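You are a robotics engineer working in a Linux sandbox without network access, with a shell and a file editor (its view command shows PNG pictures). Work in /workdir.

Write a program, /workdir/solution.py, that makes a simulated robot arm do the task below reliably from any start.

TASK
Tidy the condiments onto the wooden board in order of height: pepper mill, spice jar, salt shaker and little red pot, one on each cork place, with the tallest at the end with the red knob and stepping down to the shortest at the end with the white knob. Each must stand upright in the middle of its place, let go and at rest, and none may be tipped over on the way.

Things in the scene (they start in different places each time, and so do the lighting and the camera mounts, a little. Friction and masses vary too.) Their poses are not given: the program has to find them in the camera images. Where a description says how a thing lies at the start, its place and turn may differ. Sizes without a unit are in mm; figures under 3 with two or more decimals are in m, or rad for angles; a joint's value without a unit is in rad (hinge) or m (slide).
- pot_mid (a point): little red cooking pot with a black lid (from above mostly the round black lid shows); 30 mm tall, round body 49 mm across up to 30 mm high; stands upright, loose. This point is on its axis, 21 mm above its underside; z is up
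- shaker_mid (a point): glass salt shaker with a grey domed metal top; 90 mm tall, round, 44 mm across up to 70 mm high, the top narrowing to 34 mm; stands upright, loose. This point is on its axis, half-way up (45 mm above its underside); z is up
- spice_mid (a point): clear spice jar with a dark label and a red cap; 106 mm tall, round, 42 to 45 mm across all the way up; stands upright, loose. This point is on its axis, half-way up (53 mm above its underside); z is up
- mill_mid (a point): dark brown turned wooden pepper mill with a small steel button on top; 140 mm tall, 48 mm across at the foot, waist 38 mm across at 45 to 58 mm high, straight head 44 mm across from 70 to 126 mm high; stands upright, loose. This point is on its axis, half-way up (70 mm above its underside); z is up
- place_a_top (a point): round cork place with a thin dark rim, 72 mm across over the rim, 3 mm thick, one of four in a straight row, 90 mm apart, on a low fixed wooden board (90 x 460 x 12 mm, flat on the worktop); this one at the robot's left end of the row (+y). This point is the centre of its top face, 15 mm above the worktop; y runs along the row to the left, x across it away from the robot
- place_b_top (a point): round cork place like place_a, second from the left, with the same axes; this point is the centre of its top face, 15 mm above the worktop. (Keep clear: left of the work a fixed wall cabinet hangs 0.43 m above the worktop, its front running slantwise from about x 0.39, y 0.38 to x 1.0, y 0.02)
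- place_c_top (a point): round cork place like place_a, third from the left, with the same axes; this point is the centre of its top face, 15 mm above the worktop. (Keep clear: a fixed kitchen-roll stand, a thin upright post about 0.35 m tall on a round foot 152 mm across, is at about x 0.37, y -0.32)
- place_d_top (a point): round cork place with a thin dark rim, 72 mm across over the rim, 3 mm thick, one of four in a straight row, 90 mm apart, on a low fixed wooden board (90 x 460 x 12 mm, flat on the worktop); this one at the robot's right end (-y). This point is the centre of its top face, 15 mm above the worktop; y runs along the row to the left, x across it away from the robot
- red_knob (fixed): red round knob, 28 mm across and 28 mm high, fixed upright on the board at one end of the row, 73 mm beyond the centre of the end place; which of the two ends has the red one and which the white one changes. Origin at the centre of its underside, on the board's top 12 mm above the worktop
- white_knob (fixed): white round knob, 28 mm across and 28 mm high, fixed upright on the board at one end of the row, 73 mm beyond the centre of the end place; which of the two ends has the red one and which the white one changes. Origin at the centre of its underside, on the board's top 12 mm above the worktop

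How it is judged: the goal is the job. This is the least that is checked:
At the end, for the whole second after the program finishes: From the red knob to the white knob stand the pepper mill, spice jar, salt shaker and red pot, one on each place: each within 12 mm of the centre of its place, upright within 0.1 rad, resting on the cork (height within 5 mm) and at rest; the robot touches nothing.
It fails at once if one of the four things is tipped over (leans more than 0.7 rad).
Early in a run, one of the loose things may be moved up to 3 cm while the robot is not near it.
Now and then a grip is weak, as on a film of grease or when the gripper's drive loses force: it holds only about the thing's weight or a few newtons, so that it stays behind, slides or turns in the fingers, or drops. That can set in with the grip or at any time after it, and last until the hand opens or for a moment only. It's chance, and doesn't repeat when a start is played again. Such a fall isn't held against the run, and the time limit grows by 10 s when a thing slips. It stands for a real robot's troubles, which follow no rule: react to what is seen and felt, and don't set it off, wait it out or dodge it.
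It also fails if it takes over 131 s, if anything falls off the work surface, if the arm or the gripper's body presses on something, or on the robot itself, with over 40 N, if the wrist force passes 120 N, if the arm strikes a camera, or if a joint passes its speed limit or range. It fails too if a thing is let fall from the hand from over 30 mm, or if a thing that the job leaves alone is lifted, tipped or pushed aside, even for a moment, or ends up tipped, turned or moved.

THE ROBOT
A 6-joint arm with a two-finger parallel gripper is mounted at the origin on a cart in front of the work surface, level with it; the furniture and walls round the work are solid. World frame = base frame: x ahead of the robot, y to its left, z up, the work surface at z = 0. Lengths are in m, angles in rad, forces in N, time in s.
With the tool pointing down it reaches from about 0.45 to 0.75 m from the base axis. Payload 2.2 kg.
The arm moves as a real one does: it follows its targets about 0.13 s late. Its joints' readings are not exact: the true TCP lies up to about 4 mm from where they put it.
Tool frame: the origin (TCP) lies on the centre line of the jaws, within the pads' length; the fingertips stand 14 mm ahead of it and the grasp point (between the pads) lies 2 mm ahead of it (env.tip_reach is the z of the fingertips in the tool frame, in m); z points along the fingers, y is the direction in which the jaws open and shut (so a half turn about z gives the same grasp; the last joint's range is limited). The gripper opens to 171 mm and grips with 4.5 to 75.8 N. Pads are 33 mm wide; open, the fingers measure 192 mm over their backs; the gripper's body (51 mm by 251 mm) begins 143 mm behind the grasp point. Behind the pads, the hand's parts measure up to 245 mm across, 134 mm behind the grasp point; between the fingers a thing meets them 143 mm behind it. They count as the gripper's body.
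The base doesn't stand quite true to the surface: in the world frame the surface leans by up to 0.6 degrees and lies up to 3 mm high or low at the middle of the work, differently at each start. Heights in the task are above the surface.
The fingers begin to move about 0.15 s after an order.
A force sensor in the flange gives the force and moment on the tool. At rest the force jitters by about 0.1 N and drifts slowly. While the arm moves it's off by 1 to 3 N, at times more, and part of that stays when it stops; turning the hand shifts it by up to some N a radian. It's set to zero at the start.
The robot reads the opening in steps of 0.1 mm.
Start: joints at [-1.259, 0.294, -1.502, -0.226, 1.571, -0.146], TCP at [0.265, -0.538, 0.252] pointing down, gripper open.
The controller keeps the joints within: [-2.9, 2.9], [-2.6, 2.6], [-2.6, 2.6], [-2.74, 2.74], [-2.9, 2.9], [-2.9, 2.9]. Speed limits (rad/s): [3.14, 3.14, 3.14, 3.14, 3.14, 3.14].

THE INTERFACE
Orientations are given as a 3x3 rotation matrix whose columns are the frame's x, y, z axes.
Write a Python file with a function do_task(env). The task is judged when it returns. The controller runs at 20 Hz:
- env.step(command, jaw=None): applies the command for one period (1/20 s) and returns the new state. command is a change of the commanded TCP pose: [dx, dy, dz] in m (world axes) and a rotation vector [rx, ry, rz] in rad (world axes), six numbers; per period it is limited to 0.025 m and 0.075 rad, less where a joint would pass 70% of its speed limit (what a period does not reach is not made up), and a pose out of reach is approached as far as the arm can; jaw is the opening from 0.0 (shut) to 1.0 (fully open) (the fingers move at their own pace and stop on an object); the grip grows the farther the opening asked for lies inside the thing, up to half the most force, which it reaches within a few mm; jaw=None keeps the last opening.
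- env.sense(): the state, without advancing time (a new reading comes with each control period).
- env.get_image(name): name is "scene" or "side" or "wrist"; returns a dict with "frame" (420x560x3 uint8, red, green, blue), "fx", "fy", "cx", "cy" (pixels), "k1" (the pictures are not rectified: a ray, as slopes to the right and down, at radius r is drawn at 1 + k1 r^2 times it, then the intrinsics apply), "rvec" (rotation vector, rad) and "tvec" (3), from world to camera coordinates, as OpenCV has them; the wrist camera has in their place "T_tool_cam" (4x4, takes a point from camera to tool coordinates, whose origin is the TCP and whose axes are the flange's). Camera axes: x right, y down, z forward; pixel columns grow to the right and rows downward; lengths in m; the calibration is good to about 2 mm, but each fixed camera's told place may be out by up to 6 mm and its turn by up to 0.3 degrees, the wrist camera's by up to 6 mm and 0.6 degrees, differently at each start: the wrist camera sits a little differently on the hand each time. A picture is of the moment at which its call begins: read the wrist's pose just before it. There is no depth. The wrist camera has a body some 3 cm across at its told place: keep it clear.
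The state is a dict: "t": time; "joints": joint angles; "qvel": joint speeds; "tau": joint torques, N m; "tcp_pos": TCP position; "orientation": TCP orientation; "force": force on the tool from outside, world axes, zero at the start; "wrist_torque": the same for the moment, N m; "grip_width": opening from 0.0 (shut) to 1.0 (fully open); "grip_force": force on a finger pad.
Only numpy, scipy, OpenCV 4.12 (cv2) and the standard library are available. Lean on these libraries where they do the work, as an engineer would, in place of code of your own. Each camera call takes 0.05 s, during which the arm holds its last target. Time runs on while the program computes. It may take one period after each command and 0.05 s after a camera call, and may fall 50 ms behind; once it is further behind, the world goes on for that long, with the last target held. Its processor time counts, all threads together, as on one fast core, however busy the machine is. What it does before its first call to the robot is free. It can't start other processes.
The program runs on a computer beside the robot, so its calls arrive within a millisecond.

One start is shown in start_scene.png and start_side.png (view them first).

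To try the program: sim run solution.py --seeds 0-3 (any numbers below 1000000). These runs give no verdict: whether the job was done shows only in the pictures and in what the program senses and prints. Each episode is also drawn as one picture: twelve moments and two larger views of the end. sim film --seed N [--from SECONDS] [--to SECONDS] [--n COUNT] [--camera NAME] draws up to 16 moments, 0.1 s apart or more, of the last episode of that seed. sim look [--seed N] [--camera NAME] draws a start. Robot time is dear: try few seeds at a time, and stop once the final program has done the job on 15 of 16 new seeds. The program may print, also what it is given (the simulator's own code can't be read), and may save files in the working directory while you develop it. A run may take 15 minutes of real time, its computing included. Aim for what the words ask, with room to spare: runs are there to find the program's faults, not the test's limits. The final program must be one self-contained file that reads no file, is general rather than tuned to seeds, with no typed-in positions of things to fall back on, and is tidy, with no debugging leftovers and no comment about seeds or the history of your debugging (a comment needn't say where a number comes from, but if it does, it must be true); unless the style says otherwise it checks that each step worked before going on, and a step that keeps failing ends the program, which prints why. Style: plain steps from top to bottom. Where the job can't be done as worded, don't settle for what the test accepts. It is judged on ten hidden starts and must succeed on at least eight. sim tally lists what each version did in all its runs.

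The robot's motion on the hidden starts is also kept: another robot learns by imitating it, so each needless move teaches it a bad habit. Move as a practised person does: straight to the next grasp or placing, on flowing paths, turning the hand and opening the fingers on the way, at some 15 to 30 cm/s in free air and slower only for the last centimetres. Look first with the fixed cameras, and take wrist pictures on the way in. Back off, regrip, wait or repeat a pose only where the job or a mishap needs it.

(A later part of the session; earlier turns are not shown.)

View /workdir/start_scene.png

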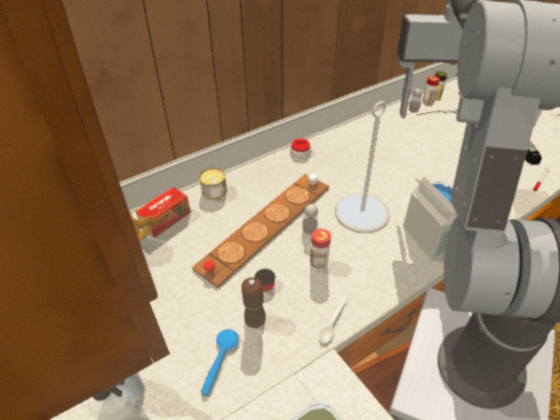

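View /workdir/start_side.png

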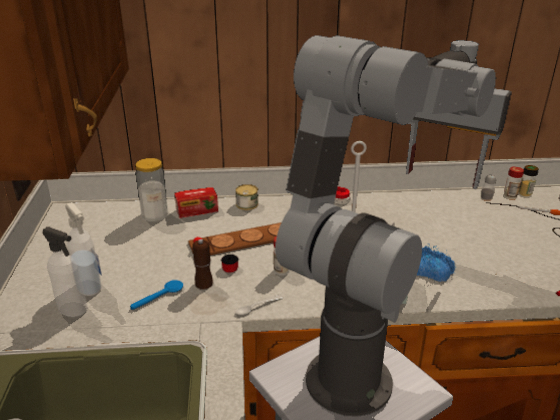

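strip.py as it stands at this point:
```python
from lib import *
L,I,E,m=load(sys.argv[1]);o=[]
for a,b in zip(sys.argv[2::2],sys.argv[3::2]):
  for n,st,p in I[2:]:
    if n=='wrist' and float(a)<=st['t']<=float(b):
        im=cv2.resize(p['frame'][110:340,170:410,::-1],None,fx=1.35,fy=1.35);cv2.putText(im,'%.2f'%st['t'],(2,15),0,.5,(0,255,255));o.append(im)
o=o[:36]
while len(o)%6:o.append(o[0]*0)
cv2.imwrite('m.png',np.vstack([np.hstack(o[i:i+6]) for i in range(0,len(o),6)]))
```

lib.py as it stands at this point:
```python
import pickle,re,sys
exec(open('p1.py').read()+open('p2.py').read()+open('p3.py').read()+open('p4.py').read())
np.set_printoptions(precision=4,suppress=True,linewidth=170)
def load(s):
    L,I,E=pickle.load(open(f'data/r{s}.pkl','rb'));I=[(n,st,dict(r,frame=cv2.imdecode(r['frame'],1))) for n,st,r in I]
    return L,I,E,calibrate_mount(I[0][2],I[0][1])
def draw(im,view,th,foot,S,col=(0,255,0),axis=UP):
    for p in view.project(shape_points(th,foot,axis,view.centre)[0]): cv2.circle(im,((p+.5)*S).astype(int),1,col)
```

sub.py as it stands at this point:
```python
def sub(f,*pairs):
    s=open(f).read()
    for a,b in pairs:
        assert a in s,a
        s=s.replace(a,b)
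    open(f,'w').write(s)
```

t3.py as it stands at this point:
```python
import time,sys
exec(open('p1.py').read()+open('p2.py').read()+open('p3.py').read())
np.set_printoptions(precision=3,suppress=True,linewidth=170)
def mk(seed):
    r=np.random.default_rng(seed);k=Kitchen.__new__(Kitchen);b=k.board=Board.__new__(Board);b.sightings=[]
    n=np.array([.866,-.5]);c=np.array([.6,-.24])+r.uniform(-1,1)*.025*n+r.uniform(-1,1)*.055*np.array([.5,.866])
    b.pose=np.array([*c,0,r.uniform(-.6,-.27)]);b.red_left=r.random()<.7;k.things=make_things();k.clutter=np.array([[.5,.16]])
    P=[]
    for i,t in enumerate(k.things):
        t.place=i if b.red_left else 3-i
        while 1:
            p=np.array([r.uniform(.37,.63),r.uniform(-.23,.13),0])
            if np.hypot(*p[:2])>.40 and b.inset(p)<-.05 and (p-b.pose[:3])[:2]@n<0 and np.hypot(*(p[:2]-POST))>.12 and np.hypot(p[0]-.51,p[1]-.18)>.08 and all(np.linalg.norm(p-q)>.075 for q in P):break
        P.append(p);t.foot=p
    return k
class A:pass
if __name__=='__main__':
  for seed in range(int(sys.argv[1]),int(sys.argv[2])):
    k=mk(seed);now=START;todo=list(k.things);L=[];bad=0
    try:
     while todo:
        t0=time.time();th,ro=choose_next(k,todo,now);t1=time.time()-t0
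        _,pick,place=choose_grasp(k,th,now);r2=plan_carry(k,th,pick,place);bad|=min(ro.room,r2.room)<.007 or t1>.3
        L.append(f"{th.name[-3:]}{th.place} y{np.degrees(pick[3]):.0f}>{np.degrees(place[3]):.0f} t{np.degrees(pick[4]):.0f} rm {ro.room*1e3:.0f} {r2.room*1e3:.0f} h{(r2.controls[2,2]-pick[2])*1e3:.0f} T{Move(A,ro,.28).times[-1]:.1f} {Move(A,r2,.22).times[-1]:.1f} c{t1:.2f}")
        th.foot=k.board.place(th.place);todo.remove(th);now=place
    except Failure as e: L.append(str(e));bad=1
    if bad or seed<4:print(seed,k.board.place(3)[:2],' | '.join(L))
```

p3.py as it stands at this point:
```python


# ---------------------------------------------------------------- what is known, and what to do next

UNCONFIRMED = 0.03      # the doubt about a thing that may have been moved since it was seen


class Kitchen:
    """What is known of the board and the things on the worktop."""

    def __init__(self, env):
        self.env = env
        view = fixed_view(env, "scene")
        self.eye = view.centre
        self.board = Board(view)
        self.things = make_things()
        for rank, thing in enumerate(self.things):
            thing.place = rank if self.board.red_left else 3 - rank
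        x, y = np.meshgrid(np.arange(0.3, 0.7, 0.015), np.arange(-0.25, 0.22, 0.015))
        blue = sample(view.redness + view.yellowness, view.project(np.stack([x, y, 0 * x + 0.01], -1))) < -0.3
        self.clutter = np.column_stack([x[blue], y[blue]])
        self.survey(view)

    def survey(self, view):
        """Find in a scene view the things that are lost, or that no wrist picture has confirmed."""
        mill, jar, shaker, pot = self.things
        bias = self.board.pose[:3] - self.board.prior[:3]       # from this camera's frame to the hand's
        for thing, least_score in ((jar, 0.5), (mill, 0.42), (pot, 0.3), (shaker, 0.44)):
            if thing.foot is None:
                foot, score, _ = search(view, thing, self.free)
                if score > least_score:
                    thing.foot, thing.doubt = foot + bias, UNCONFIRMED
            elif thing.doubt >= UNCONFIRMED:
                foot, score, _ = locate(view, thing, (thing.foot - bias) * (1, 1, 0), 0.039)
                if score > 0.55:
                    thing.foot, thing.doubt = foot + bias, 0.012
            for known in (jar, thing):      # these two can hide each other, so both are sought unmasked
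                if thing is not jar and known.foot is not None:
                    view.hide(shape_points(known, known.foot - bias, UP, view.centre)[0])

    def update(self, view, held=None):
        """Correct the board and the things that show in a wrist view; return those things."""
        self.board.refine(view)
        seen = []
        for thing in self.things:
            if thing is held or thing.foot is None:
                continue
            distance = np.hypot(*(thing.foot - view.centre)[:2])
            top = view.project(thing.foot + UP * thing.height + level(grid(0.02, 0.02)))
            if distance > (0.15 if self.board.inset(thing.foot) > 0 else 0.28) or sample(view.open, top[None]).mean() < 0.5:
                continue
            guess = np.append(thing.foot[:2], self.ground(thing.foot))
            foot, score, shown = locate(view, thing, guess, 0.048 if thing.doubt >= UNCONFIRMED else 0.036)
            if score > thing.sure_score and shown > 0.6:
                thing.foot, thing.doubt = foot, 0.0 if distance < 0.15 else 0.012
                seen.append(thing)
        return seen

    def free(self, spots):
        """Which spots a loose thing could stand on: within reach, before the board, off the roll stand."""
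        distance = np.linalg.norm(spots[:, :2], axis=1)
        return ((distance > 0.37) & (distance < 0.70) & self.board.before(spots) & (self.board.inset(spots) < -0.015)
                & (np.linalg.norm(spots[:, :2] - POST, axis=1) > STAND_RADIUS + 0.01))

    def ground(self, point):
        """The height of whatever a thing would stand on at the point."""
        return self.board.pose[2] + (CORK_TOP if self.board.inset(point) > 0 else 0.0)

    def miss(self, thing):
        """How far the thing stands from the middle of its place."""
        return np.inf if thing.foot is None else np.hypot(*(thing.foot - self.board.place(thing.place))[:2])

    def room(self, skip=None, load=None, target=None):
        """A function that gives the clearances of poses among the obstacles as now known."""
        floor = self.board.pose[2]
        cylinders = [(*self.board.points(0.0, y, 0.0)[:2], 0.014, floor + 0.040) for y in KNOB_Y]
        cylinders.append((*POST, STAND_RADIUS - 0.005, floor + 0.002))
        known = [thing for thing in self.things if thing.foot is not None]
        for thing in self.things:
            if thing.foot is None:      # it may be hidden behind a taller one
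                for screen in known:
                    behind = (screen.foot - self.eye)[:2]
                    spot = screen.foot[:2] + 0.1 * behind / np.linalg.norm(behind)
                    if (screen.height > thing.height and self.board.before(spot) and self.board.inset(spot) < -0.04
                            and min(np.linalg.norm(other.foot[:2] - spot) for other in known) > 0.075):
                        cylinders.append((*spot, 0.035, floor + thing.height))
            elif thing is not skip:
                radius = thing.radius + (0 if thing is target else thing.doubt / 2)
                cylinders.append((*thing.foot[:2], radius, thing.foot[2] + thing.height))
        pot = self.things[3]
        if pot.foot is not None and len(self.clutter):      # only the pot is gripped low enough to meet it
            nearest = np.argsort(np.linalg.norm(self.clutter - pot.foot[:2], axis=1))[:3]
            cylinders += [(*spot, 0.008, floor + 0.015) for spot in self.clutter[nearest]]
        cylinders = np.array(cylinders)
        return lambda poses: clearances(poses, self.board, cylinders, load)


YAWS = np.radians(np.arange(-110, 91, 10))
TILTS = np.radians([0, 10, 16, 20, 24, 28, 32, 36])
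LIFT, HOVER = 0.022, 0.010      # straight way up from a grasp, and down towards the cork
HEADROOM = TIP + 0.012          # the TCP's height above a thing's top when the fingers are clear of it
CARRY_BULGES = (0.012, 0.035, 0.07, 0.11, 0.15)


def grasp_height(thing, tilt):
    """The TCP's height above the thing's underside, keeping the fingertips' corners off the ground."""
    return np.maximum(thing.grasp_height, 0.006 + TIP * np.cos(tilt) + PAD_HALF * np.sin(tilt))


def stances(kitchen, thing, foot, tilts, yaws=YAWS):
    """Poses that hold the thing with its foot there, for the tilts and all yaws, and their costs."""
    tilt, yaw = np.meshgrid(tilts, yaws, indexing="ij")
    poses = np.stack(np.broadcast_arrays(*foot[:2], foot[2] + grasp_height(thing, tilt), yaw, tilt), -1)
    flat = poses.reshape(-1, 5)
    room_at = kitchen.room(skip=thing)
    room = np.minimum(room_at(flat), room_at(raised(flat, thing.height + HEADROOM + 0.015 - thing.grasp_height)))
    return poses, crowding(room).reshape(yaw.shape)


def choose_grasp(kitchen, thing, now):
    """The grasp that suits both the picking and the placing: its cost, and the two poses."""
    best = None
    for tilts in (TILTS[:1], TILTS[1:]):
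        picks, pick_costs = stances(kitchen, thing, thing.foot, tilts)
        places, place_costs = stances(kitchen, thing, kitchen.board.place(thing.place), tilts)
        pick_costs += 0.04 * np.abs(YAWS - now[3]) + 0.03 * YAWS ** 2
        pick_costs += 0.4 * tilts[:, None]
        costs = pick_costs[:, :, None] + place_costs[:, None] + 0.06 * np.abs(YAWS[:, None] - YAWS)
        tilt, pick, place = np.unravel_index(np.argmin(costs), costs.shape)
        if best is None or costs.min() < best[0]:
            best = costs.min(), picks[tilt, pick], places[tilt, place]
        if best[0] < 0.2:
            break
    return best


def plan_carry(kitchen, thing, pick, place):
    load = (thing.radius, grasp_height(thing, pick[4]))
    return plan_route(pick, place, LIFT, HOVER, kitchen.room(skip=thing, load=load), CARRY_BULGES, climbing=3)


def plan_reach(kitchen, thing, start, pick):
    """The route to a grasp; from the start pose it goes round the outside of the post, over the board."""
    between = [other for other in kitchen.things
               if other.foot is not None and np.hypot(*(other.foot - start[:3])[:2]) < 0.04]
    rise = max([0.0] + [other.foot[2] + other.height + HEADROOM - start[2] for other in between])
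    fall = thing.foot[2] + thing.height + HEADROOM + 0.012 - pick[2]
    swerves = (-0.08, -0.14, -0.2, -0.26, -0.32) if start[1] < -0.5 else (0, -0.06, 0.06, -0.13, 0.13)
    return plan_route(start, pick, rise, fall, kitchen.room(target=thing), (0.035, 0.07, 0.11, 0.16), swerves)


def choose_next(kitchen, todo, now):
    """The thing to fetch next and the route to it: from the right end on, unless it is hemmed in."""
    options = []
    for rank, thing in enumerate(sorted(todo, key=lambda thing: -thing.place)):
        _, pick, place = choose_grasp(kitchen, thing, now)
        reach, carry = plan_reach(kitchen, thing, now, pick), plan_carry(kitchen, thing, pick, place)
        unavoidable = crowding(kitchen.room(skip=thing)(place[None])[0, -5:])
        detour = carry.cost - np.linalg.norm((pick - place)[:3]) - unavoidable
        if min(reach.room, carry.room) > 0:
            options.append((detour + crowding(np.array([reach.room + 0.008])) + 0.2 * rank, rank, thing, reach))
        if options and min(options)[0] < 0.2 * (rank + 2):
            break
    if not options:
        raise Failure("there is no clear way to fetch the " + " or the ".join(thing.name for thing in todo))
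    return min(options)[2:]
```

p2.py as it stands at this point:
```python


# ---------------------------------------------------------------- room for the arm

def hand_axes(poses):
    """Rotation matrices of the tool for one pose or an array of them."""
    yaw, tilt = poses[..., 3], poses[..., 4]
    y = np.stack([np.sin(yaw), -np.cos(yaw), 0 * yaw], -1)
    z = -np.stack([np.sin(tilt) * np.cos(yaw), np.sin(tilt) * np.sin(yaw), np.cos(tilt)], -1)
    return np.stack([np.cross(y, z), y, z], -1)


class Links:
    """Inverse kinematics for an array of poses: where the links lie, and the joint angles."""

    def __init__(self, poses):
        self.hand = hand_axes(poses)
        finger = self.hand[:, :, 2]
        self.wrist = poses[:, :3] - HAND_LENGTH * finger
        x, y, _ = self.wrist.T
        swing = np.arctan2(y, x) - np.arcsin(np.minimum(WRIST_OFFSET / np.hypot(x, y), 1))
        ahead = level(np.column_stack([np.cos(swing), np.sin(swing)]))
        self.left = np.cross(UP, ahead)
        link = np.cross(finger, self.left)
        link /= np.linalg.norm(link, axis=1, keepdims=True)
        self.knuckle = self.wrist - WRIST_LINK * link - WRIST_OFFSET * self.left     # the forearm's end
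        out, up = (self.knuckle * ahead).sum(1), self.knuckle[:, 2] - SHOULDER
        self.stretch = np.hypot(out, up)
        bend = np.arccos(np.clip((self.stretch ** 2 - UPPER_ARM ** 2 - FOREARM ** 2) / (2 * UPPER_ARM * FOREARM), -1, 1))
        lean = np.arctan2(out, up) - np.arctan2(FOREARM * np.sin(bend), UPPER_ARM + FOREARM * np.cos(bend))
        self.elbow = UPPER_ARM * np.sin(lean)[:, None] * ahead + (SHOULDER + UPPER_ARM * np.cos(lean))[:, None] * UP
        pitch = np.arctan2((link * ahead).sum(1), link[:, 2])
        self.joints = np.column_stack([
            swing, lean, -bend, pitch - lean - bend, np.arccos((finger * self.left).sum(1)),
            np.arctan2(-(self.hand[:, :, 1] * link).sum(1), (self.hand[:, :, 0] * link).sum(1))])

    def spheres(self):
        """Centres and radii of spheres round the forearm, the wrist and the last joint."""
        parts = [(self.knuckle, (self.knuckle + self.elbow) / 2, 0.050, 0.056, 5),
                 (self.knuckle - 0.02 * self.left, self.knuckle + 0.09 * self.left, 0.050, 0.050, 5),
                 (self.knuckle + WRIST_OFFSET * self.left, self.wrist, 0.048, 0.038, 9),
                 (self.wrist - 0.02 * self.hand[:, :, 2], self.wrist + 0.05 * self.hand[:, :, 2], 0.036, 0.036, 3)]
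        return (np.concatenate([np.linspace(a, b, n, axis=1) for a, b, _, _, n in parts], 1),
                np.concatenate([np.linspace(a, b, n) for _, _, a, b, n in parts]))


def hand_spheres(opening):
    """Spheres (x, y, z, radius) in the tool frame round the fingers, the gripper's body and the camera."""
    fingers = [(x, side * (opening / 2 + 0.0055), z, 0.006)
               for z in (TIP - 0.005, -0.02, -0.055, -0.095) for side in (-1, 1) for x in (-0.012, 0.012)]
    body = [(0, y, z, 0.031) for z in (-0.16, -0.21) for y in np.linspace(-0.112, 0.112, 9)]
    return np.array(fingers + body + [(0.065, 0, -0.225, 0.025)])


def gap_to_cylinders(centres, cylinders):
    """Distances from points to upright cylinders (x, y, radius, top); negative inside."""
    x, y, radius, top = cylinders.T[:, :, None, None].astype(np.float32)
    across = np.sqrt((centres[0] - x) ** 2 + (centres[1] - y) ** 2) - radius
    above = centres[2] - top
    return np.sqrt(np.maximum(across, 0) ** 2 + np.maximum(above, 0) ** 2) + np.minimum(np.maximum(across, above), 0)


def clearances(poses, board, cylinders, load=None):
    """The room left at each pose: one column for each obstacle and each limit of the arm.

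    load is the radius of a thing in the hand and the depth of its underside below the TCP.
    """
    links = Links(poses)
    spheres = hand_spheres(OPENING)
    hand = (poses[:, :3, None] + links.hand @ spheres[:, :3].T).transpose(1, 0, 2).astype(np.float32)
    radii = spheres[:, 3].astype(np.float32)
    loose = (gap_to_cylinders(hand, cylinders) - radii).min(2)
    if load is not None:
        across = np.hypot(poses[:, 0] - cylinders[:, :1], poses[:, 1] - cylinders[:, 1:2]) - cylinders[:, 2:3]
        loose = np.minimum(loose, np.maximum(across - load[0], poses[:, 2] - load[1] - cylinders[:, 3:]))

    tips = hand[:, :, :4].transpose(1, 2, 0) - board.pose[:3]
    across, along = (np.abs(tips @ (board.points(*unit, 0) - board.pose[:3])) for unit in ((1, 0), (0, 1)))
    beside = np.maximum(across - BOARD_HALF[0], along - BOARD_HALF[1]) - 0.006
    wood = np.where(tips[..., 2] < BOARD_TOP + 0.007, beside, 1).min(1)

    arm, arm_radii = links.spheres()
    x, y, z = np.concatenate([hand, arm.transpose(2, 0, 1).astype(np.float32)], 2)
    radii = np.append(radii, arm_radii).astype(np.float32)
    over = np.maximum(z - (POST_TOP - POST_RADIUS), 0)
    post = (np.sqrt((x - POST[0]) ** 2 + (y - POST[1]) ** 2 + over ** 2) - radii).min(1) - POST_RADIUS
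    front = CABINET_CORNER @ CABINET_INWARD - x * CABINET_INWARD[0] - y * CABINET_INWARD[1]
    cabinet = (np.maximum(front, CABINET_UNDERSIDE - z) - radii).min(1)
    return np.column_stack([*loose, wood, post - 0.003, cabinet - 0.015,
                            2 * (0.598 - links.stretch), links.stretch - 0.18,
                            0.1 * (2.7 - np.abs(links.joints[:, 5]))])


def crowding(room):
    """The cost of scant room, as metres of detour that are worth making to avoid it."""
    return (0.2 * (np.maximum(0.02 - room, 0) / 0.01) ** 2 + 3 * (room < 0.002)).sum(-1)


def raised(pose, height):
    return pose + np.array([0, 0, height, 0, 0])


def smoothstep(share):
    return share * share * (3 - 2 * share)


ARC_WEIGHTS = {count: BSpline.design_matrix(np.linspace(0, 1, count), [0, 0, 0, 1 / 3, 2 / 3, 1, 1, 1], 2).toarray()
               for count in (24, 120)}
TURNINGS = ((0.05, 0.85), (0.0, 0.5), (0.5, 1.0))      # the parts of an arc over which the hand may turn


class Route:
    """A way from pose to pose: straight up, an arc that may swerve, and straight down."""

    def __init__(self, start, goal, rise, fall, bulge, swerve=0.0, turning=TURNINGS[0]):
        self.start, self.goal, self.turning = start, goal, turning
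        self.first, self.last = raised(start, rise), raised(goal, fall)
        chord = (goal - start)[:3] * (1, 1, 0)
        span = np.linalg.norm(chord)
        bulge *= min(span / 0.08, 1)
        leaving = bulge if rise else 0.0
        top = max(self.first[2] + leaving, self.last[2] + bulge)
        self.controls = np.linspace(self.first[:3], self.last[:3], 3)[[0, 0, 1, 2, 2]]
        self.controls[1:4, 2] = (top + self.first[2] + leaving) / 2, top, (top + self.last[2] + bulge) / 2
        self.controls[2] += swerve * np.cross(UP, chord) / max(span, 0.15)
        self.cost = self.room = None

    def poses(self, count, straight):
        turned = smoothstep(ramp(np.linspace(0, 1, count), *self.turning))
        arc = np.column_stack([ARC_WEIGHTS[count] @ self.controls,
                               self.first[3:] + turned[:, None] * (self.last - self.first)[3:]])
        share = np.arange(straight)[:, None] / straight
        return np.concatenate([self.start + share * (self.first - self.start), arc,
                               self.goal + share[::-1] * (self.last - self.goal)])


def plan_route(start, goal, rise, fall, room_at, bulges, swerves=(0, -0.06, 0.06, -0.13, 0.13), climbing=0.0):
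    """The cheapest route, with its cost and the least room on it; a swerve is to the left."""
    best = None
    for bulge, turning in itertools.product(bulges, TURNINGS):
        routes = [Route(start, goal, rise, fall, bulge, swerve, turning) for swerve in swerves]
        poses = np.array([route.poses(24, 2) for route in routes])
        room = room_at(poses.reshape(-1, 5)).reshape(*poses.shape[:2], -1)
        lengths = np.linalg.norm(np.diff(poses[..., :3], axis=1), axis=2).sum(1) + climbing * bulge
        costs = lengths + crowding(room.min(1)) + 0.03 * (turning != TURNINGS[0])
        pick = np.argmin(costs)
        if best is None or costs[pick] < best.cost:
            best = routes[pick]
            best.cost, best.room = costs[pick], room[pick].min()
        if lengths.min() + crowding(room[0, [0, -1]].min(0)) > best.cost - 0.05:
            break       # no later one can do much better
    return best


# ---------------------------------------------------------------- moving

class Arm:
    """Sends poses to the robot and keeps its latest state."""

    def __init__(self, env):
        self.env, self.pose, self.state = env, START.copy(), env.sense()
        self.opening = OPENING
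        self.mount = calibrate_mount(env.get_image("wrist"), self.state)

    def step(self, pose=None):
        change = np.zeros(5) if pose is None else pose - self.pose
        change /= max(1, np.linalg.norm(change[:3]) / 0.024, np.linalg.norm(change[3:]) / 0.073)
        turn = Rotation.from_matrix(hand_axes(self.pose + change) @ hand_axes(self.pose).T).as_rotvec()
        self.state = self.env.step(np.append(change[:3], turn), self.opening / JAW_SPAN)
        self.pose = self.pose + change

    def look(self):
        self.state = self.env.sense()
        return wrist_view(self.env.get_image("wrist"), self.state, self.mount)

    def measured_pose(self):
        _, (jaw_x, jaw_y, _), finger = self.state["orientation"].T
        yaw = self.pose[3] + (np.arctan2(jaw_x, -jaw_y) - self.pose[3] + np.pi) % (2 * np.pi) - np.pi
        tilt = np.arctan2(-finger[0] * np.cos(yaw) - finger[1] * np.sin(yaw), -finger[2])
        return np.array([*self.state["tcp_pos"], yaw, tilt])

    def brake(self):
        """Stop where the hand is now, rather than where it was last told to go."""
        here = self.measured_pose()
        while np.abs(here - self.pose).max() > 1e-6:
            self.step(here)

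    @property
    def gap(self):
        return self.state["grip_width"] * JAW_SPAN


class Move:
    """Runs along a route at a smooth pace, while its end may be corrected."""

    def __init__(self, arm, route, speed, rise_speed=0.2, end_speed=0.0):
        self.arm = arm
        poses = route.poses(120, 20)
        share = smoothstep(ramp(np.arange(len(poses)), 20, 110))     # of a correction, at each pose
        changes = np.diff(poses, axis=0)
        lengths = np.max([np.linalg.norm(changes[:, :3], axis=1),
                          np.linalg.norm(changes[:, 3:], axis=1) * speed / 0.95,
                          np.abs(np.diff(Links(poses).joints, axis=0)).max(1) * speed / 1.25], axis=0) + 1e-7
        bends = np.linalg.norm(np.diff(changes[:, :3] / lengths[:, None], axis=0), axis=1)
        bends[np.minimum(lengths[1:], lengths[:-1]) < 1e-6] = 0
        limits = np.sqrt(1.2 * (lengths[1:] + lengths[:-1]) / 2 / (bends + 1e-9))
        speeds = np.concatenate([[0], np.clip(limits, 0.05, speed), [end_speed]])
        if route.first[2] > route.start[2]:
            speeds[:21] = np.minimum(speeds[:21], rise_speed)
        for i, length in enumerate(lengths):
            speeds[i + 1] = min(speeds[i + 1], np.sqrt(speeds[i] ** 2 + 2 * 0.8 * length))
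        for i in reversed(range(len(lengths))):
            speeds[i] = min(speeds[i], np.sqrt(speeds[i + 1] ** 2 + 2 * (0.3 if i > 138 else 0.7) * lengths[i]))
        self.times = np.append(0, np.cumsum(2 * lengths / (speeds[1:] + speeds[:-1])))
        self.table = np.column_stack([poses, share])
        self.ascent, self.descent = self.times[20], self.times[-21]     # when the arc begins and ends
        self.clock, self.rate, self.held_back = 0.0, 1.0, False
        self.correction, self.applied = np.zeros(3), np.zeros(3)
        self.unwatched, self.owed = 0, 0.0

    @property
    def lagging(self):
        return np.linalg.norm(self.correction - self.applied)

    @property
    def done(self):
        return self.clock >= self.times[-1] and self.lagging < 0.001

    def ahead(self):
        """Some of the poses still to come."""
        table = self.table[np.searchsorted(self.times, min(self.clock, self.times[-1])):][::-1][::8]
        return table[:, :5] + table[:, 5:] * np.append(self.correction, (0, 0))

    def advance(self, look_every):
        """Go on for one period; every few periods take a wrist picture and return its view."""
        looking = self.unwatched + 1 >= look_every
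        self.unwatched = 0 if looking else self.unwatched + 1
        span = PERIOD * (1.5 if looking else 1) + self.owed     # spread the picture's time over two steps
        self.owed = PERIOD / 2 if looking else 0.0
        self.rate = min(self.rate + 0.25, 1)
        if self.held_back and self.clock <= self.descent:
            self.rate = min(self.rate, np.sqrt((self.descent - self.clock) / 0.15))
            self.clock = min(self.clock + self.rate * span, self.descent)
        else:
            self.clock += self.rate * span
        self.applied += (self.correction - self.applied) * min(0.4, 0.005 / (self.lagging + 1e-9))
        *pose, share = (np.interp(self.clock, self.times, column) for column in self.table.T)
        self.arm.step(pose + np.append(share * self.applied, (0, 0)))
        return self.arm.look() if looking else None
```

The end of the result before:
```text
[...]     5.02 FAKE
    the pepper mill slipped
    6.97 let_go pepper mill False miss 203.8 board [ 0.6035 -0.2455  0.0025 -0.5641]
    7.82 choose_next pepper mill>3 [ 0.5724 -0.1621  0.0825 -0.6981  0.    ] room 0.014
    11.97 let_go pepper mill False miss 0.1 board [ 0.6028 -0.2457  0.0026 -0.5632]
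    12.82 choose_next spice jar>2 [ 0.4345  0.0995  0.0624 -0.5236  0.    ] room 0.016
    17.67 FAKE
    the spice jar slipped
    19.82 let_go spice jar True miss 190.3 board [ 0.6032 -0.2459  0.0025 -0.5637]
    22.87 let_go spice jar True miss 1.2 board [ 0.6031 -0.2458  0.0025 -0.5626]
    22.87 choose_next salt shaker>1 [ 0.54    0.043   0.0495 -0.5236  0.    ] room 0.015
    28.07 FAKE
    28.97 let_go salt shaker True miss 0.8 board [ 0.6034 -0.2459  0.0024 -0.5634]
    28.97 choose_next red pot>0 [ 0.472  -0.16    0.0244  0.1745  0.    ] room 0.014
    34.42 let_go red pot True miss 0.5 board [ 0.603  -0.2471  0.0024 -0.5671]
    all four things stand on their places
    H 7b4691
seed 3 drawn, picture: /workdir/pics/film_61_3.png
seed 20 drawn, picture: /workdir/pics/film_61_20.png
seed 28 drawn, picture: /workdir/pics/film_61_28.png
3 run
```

```bash
cd /workdir; awk '$1>24.5 && $1<29.5' data/r3.txt; awk '$1>20.5 && $1<22' data/r3.txt; awk '$1>11.5 && $1<13' data/r28.txt; python3 strip.py 3 20.8 21.6 25 28.4; cat > prof.py <<'E'
from lib import *
L,I,E,m=load(sys.argv[1]);t=np.array([l['t'] for l in L]);P=np.array([l['tcp_pos'] for l in L]);v=np.linalg.norm(np.diff(P,axis=0),axis=1)/np.diff(t)
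im=np.full((700,1900,3),255,'uint8');k=1850/t[-1]
for y in(0,.1,.2,.3):cv2.line(im,(0,int(650-y*2000)),(1900,int(650-y*2000)),(200,200,200))
for x in range(int(t[-1])+1):cv2.putText(im,str(x),(int(x*k),680),0,.4,0)
for y,c in((v,(0,0,255)),(P[1:,2],(255,0,0)),(np.array([l['grip_width'] for l in L[1:]])*.171,(0,160,0))):cv2.polylines(im,[np.c_[t[1:]*k,650-y*2000].astype(int)],False,c)
cv2.imwrite('m2.png',im)
E
python3 prof.py 1
```

View /workdir/m.png

View /workdir/m2.png

```text
24.55 find -0.3 F 37.9 gap 46.4 z 0.0020
24.70 find -0.3 F 37.9 gap 46.4 z 0.0134
24.85 find -0.3 F 37.9 gap 46.4 z 0.0260
25.05 find -0.3 F 37.9 gap 46.4 z 0.0618
25.15 FAKE
25.25 find -0.5 F 37.9 gap 46.4 z 0.1014
28.00 set_down False above lowest 2.4
28.35 locate red pot [ 0.4773  0.033  -0.0023] d [ 1.5 -1. ] 1.06 1.00
28.35 let_go red pot True miss 374.2 board [ 0.5818 -0.2088 -0.0023 -0.3347]
28.90 close_on True gap 46.2 F 37.6 err [ 0.1273 -0.2057  0.4195]
28.90 find 1.5 F 37.6 gap 46.2 z -0.0023
28.90 plan_carry [ 0.5368 -0.3351  0.0365 -1.0472 -0.004 ] room 0.015 h 0.178
29.05 find 1.5 F 37.6 gap 46.2 z -0.0023
29.20 find 1.6 F 37.7 gap 46.2 z 0.0030
29.35 find 1.5 F 37.7 gap 46.2 z 0.0146
20.75 set_down True above lowest 11.8
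21.05 locate spice jar [ 0.591  -0.1684  0.0132] d [0. 0.] 0.75 1.00
21.05 let_go pepper mill False miss 0.1 board [ 0.5815 -0.2093 -0.0018 -0.3387]
21.30 locate pepper mill [ 0.6254 -0.0823  0.0131] d [-1.  -0.5] 0.90 0.99
21.30 locate spice jar [ 0.591  -0.1684  0.0131] d [0. 0.] 0.76 1.00
21.55 locate pepper mill [ 0.6249 -0.0818  0.0131] d [-0.5  0.5] 0.94 1.00
21.55 locate spice jar [ 0.591  -0.1684  0.0131] d [0. 0.] 0.76 1.00
21.80 locate pepper mill [ 0.6249 -0.0813  0.013 ] d [0.  0.5] 0.93 1.00
21.80 locate spice jar [ 0.591  -0.1684  0.013 ] d [0. 0.] 0.78 1.00
21.90 plan_carry [ 0.5373 -0.3367  0.035  -1.0472  0.    ] room 0.012 h 0.174
21.90 choose_next red pot>3 [ 0.4605  0.068   0.0211 -0.6981  0.    ] room 0.014
11.67 set_down True above lowest 8.5
11.97 let_go pepper mill False miss 0.1 board [ 0.6028 -0.2457  0.0026 -0.5632]
12.47 locate pepper mill [ 0.5309 -0.3603  0.0175] d [ 0.  -0.5] 1.01 1.00
12.72 locate pepper mill [ 0.5314 -0.3608  0.0175] d [ 0.5 -0.5] 1.02 1.00
12.82 plan_carry [ 0.5785 -0.284   0.0775 -0.5236  0.    ] room 0.018 h 0.060
12.82 choose_next spice jar>2 [ 0.4345  0.0995  0.0624 -0.5236  0.    ] room 0.016
```

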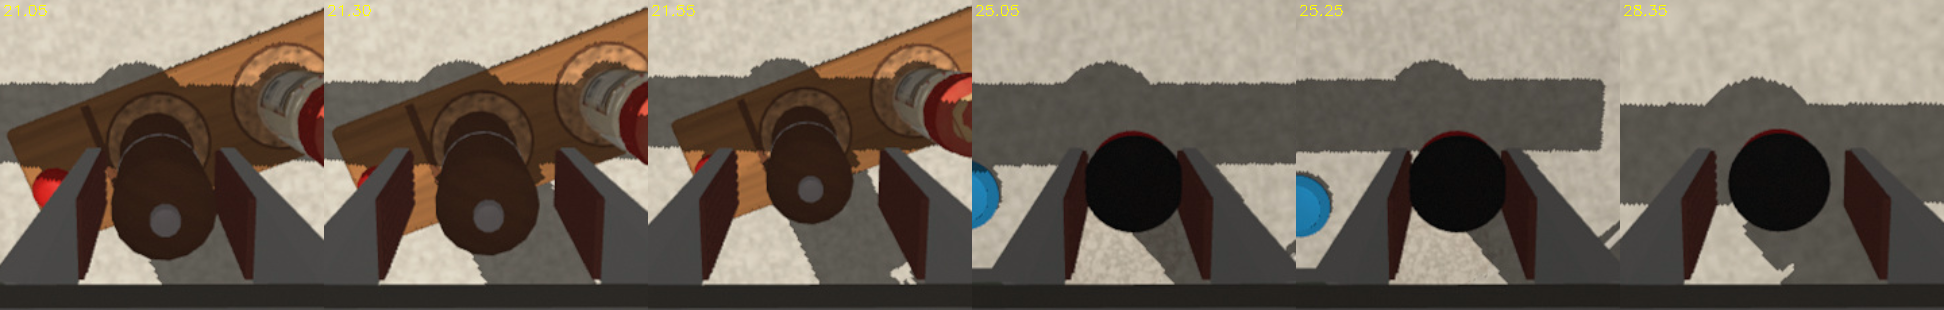

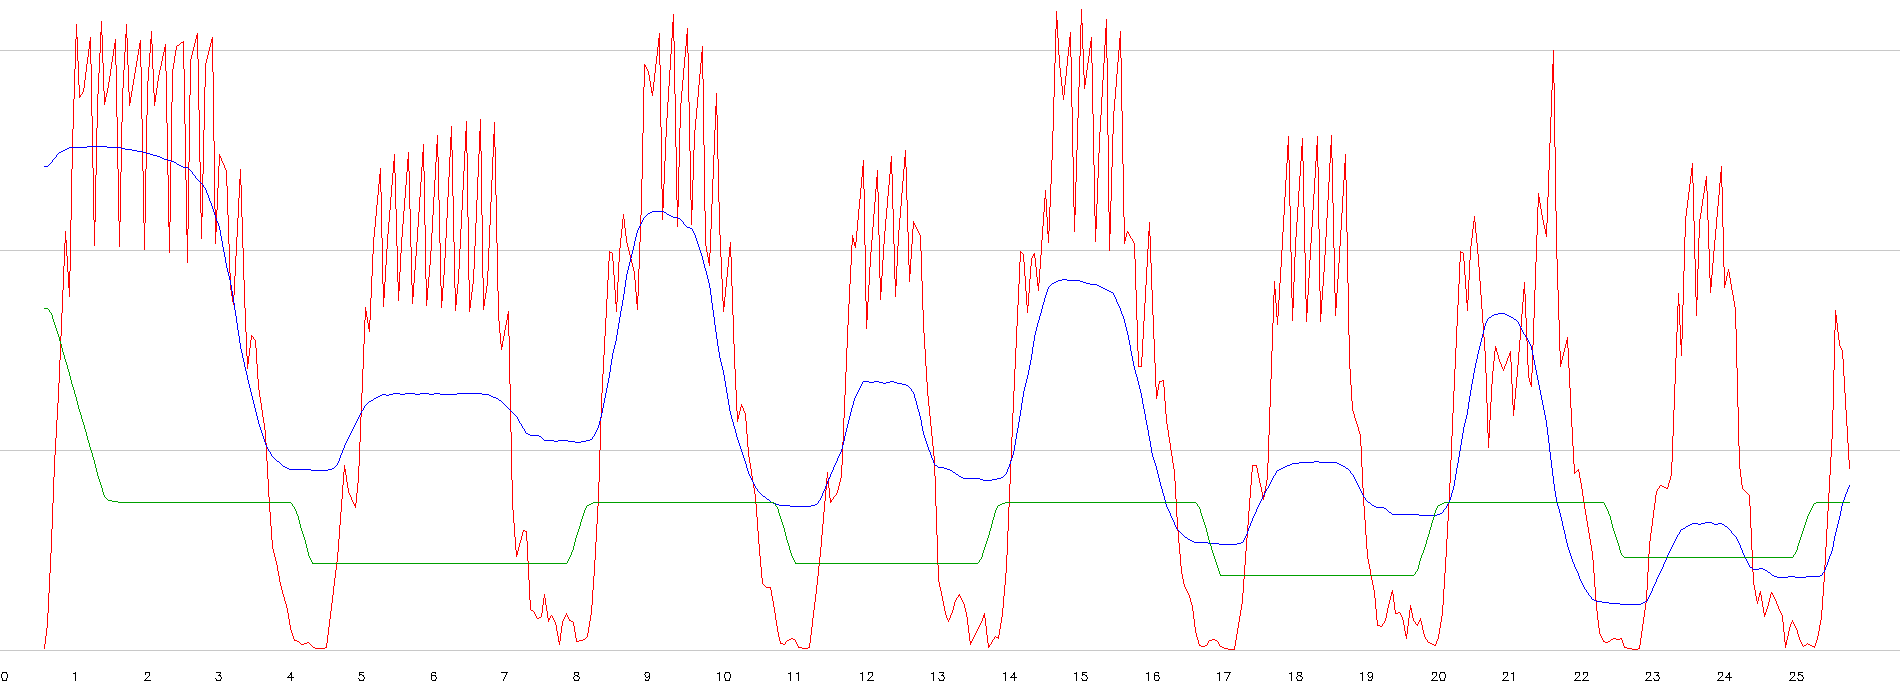

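```bash
cd /workdir; export OMP_NUM_THREADS=1; cat > rip.py <<'E'
from lib import *
A=[];B=[]
for s in(0,1,4,6,7):
    L=load(s)[0];t=np.array([l['t'] for l in L]);k=np.round(np.append(0,np.cumsum(np.round(np.diff(t)/.05)))).astype(int)
    u=np.zeros((k[-1]+1,3));u[k]=[l['cmd'][:3] for l in L];C=np.cumsum(u,0)+START[:3]
    for i,l in enumerate(L):
        if k[i]>30:
            for a in(0,1):A.append(u[k[i]-9:k[i]+1,a][::-1]);B.append(C[k[i],a]-l['tcp_pos'][a])
h=np.linalg.lstsq(np.array(A),np.array(B),rcond=None)[0];g=np.diff(np.append(0,1-h));print('impulse',g)
from scipy.optimize import minimize
def rip(w,n):
    u=np.ones(400)
    for j in range(10,390,n+1):
        u[j]=0
        for o,x in zip((-1,1),(w,1-w)):u[j+o]+=x
    return np.convolve(u,g)[50:350].std()
for n in(2,3,6):print(n,[round(rip(w,n),3) for w in(0,.25,.4,.5,.6,.75,1)])
E
python3 rip.py
python3 - <<'E'
t=open('t3.py').read()
t=t.replace("if __name__=='__main__':\n","if __name__=='__main__':\n  H=[];TT=[];RM=[];TI=[];CT=[]\n").replace("        th.foot=k.board","        H.append(r2.controls[2,2]-pick[2]);TT.append(Move(A,ro,.28).times[-1]+Move(A,r2,.22).times[-1]);RM.append(min(ro.room,r2.room));TI.append(pick[4]);CT.append(t1)\n        th.foot=k.board").replace("or seed<4","").replace("<.007","<.004")
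t+="  print('high',np.mean(np.array(H)>.05),np.mean(np.array(H)>.08),'T',np.mean(TT),'room',np.percentile(RM,[0,1,5,25]),'tilted',np.mean(np.array(TI)>0),'ct',np.mean(CT),max(CT))\n"
t=t.replace("np.hypot(*p[:2])>.40 and","np.hypot(*p[:2])>.40 and p[:2]@CABINET_INWARD<.39 and")
open('t3.py','w').write(t)
E
python3 t3.py 0 200 | cut -c1-250
python3 - <<'E'
from sub import sub
sub('p3.py',("""def stances(kitchen, thing, foot, tilts, yaws=YAWS):
    \"\"\"Poses that hold the thing with its foot there, for the tilts and all yaws, and their costs.\"\"\"
    tilt, yaw = np.meshgrid(tilts, yaws,""","""def stances(kitchen, thing, foot, tilts):
    \"\"\"Poses that hold the thing with its foot there, for the tilts and all yaws, and their costs.\"\"\"
    tilt, yaw = np.meshgrid(tilts, YAWS,"""),
("""    return poses, crowding(room).reshape(yaw.shape)
""","""    costs = crowding(room)
    back = np.append((thing.foot - foot)[:2], (0, 0, 0))
    if np.linalg.norm(back) > 0.1:      # favour poses in which the hand can come in low past the post
        way_in = [room_at(raised(flat, 0.025) + distance * back / np.linalg.norm(back)) for distance in (0.04, 0.09)]
        costs += np.minimum(crowding(np.minimum(*way_in)[:, [POST_COLUMN]] + 0.005), 0.5)
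    return poses, costs.reshape(yaw.shape)
"""),("[0, -5:])","[0, POST_COLUMN:])"))
sub('p2.py',("def clearances(","POST_COLUMN = -5\n\n\ndef clearances("))
E
python3 t3.py 0 200 | cut -c1-250
```

```text
impulse [ 0.0152  0.1082  0.4448  0.3268  0.1014  0.0023 -0.0072 -0.0007 -0.0449  0.0339]
2 [np.float64(0.146), np.float64(0.132), np.float64(0.127), np.float64(0.127), np.float64(0.127), np.float64(0.132), np.float64(0.146)]
3 [np.float64(0.205), np.float64(0.163), np.float64(0.149), np.float64(0.146), np.float64(0.149), np.float64(0.163), np.float64(0.205)]
6 [np.float64(0.192), np.float64(0.149), np.float64(0.135), np.float64(0.132), np.float64(0.135), np.float64(0.15), np.float64(0.193)]
111 [ 0.51  -0.385] jar1 y-60>-60 t0 rm 16 23 h37 T3.5 2.0 c0.33 | ill0 y-60>-60 t0 rm 14 21 h37 T2.2 1.6 c0.26 | pot3 y-60>-80 t28 rm 12 19 h135 T2.3 2.8 c0.20 | ker2 y-60>-60 t0 rm 12 18 h175 T3.2 3.4 c0.11
126 [ 0.529 -0.299] ill3 y-50>-50 t0 rm 14 16 h37 T3.1 1.9 c0.10 | ker1 y-40>-40 t10 rm 14 20 h37 T2.6 1.8 c0.09 | jar2 y-30>-30 t0 rm 3 14 h37 T2.5 2.5 c0.05 | pot0 y10>10 t10 rm 13 17 h37 T2.5 2.1 c0.03
high 0.08 0.03 T 4.731386583304174 room [0.003 0.009 0.012 0.013] tilted 0.34125 ct 0.03785221576690674 0.33410072326660156
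high 0.07375 0.0275 T 4.72170688990185 room [0.005 0.009 0.012 0.013] tilted 0.34125 ct 0.03686063379049301 0.24217700958251953
```

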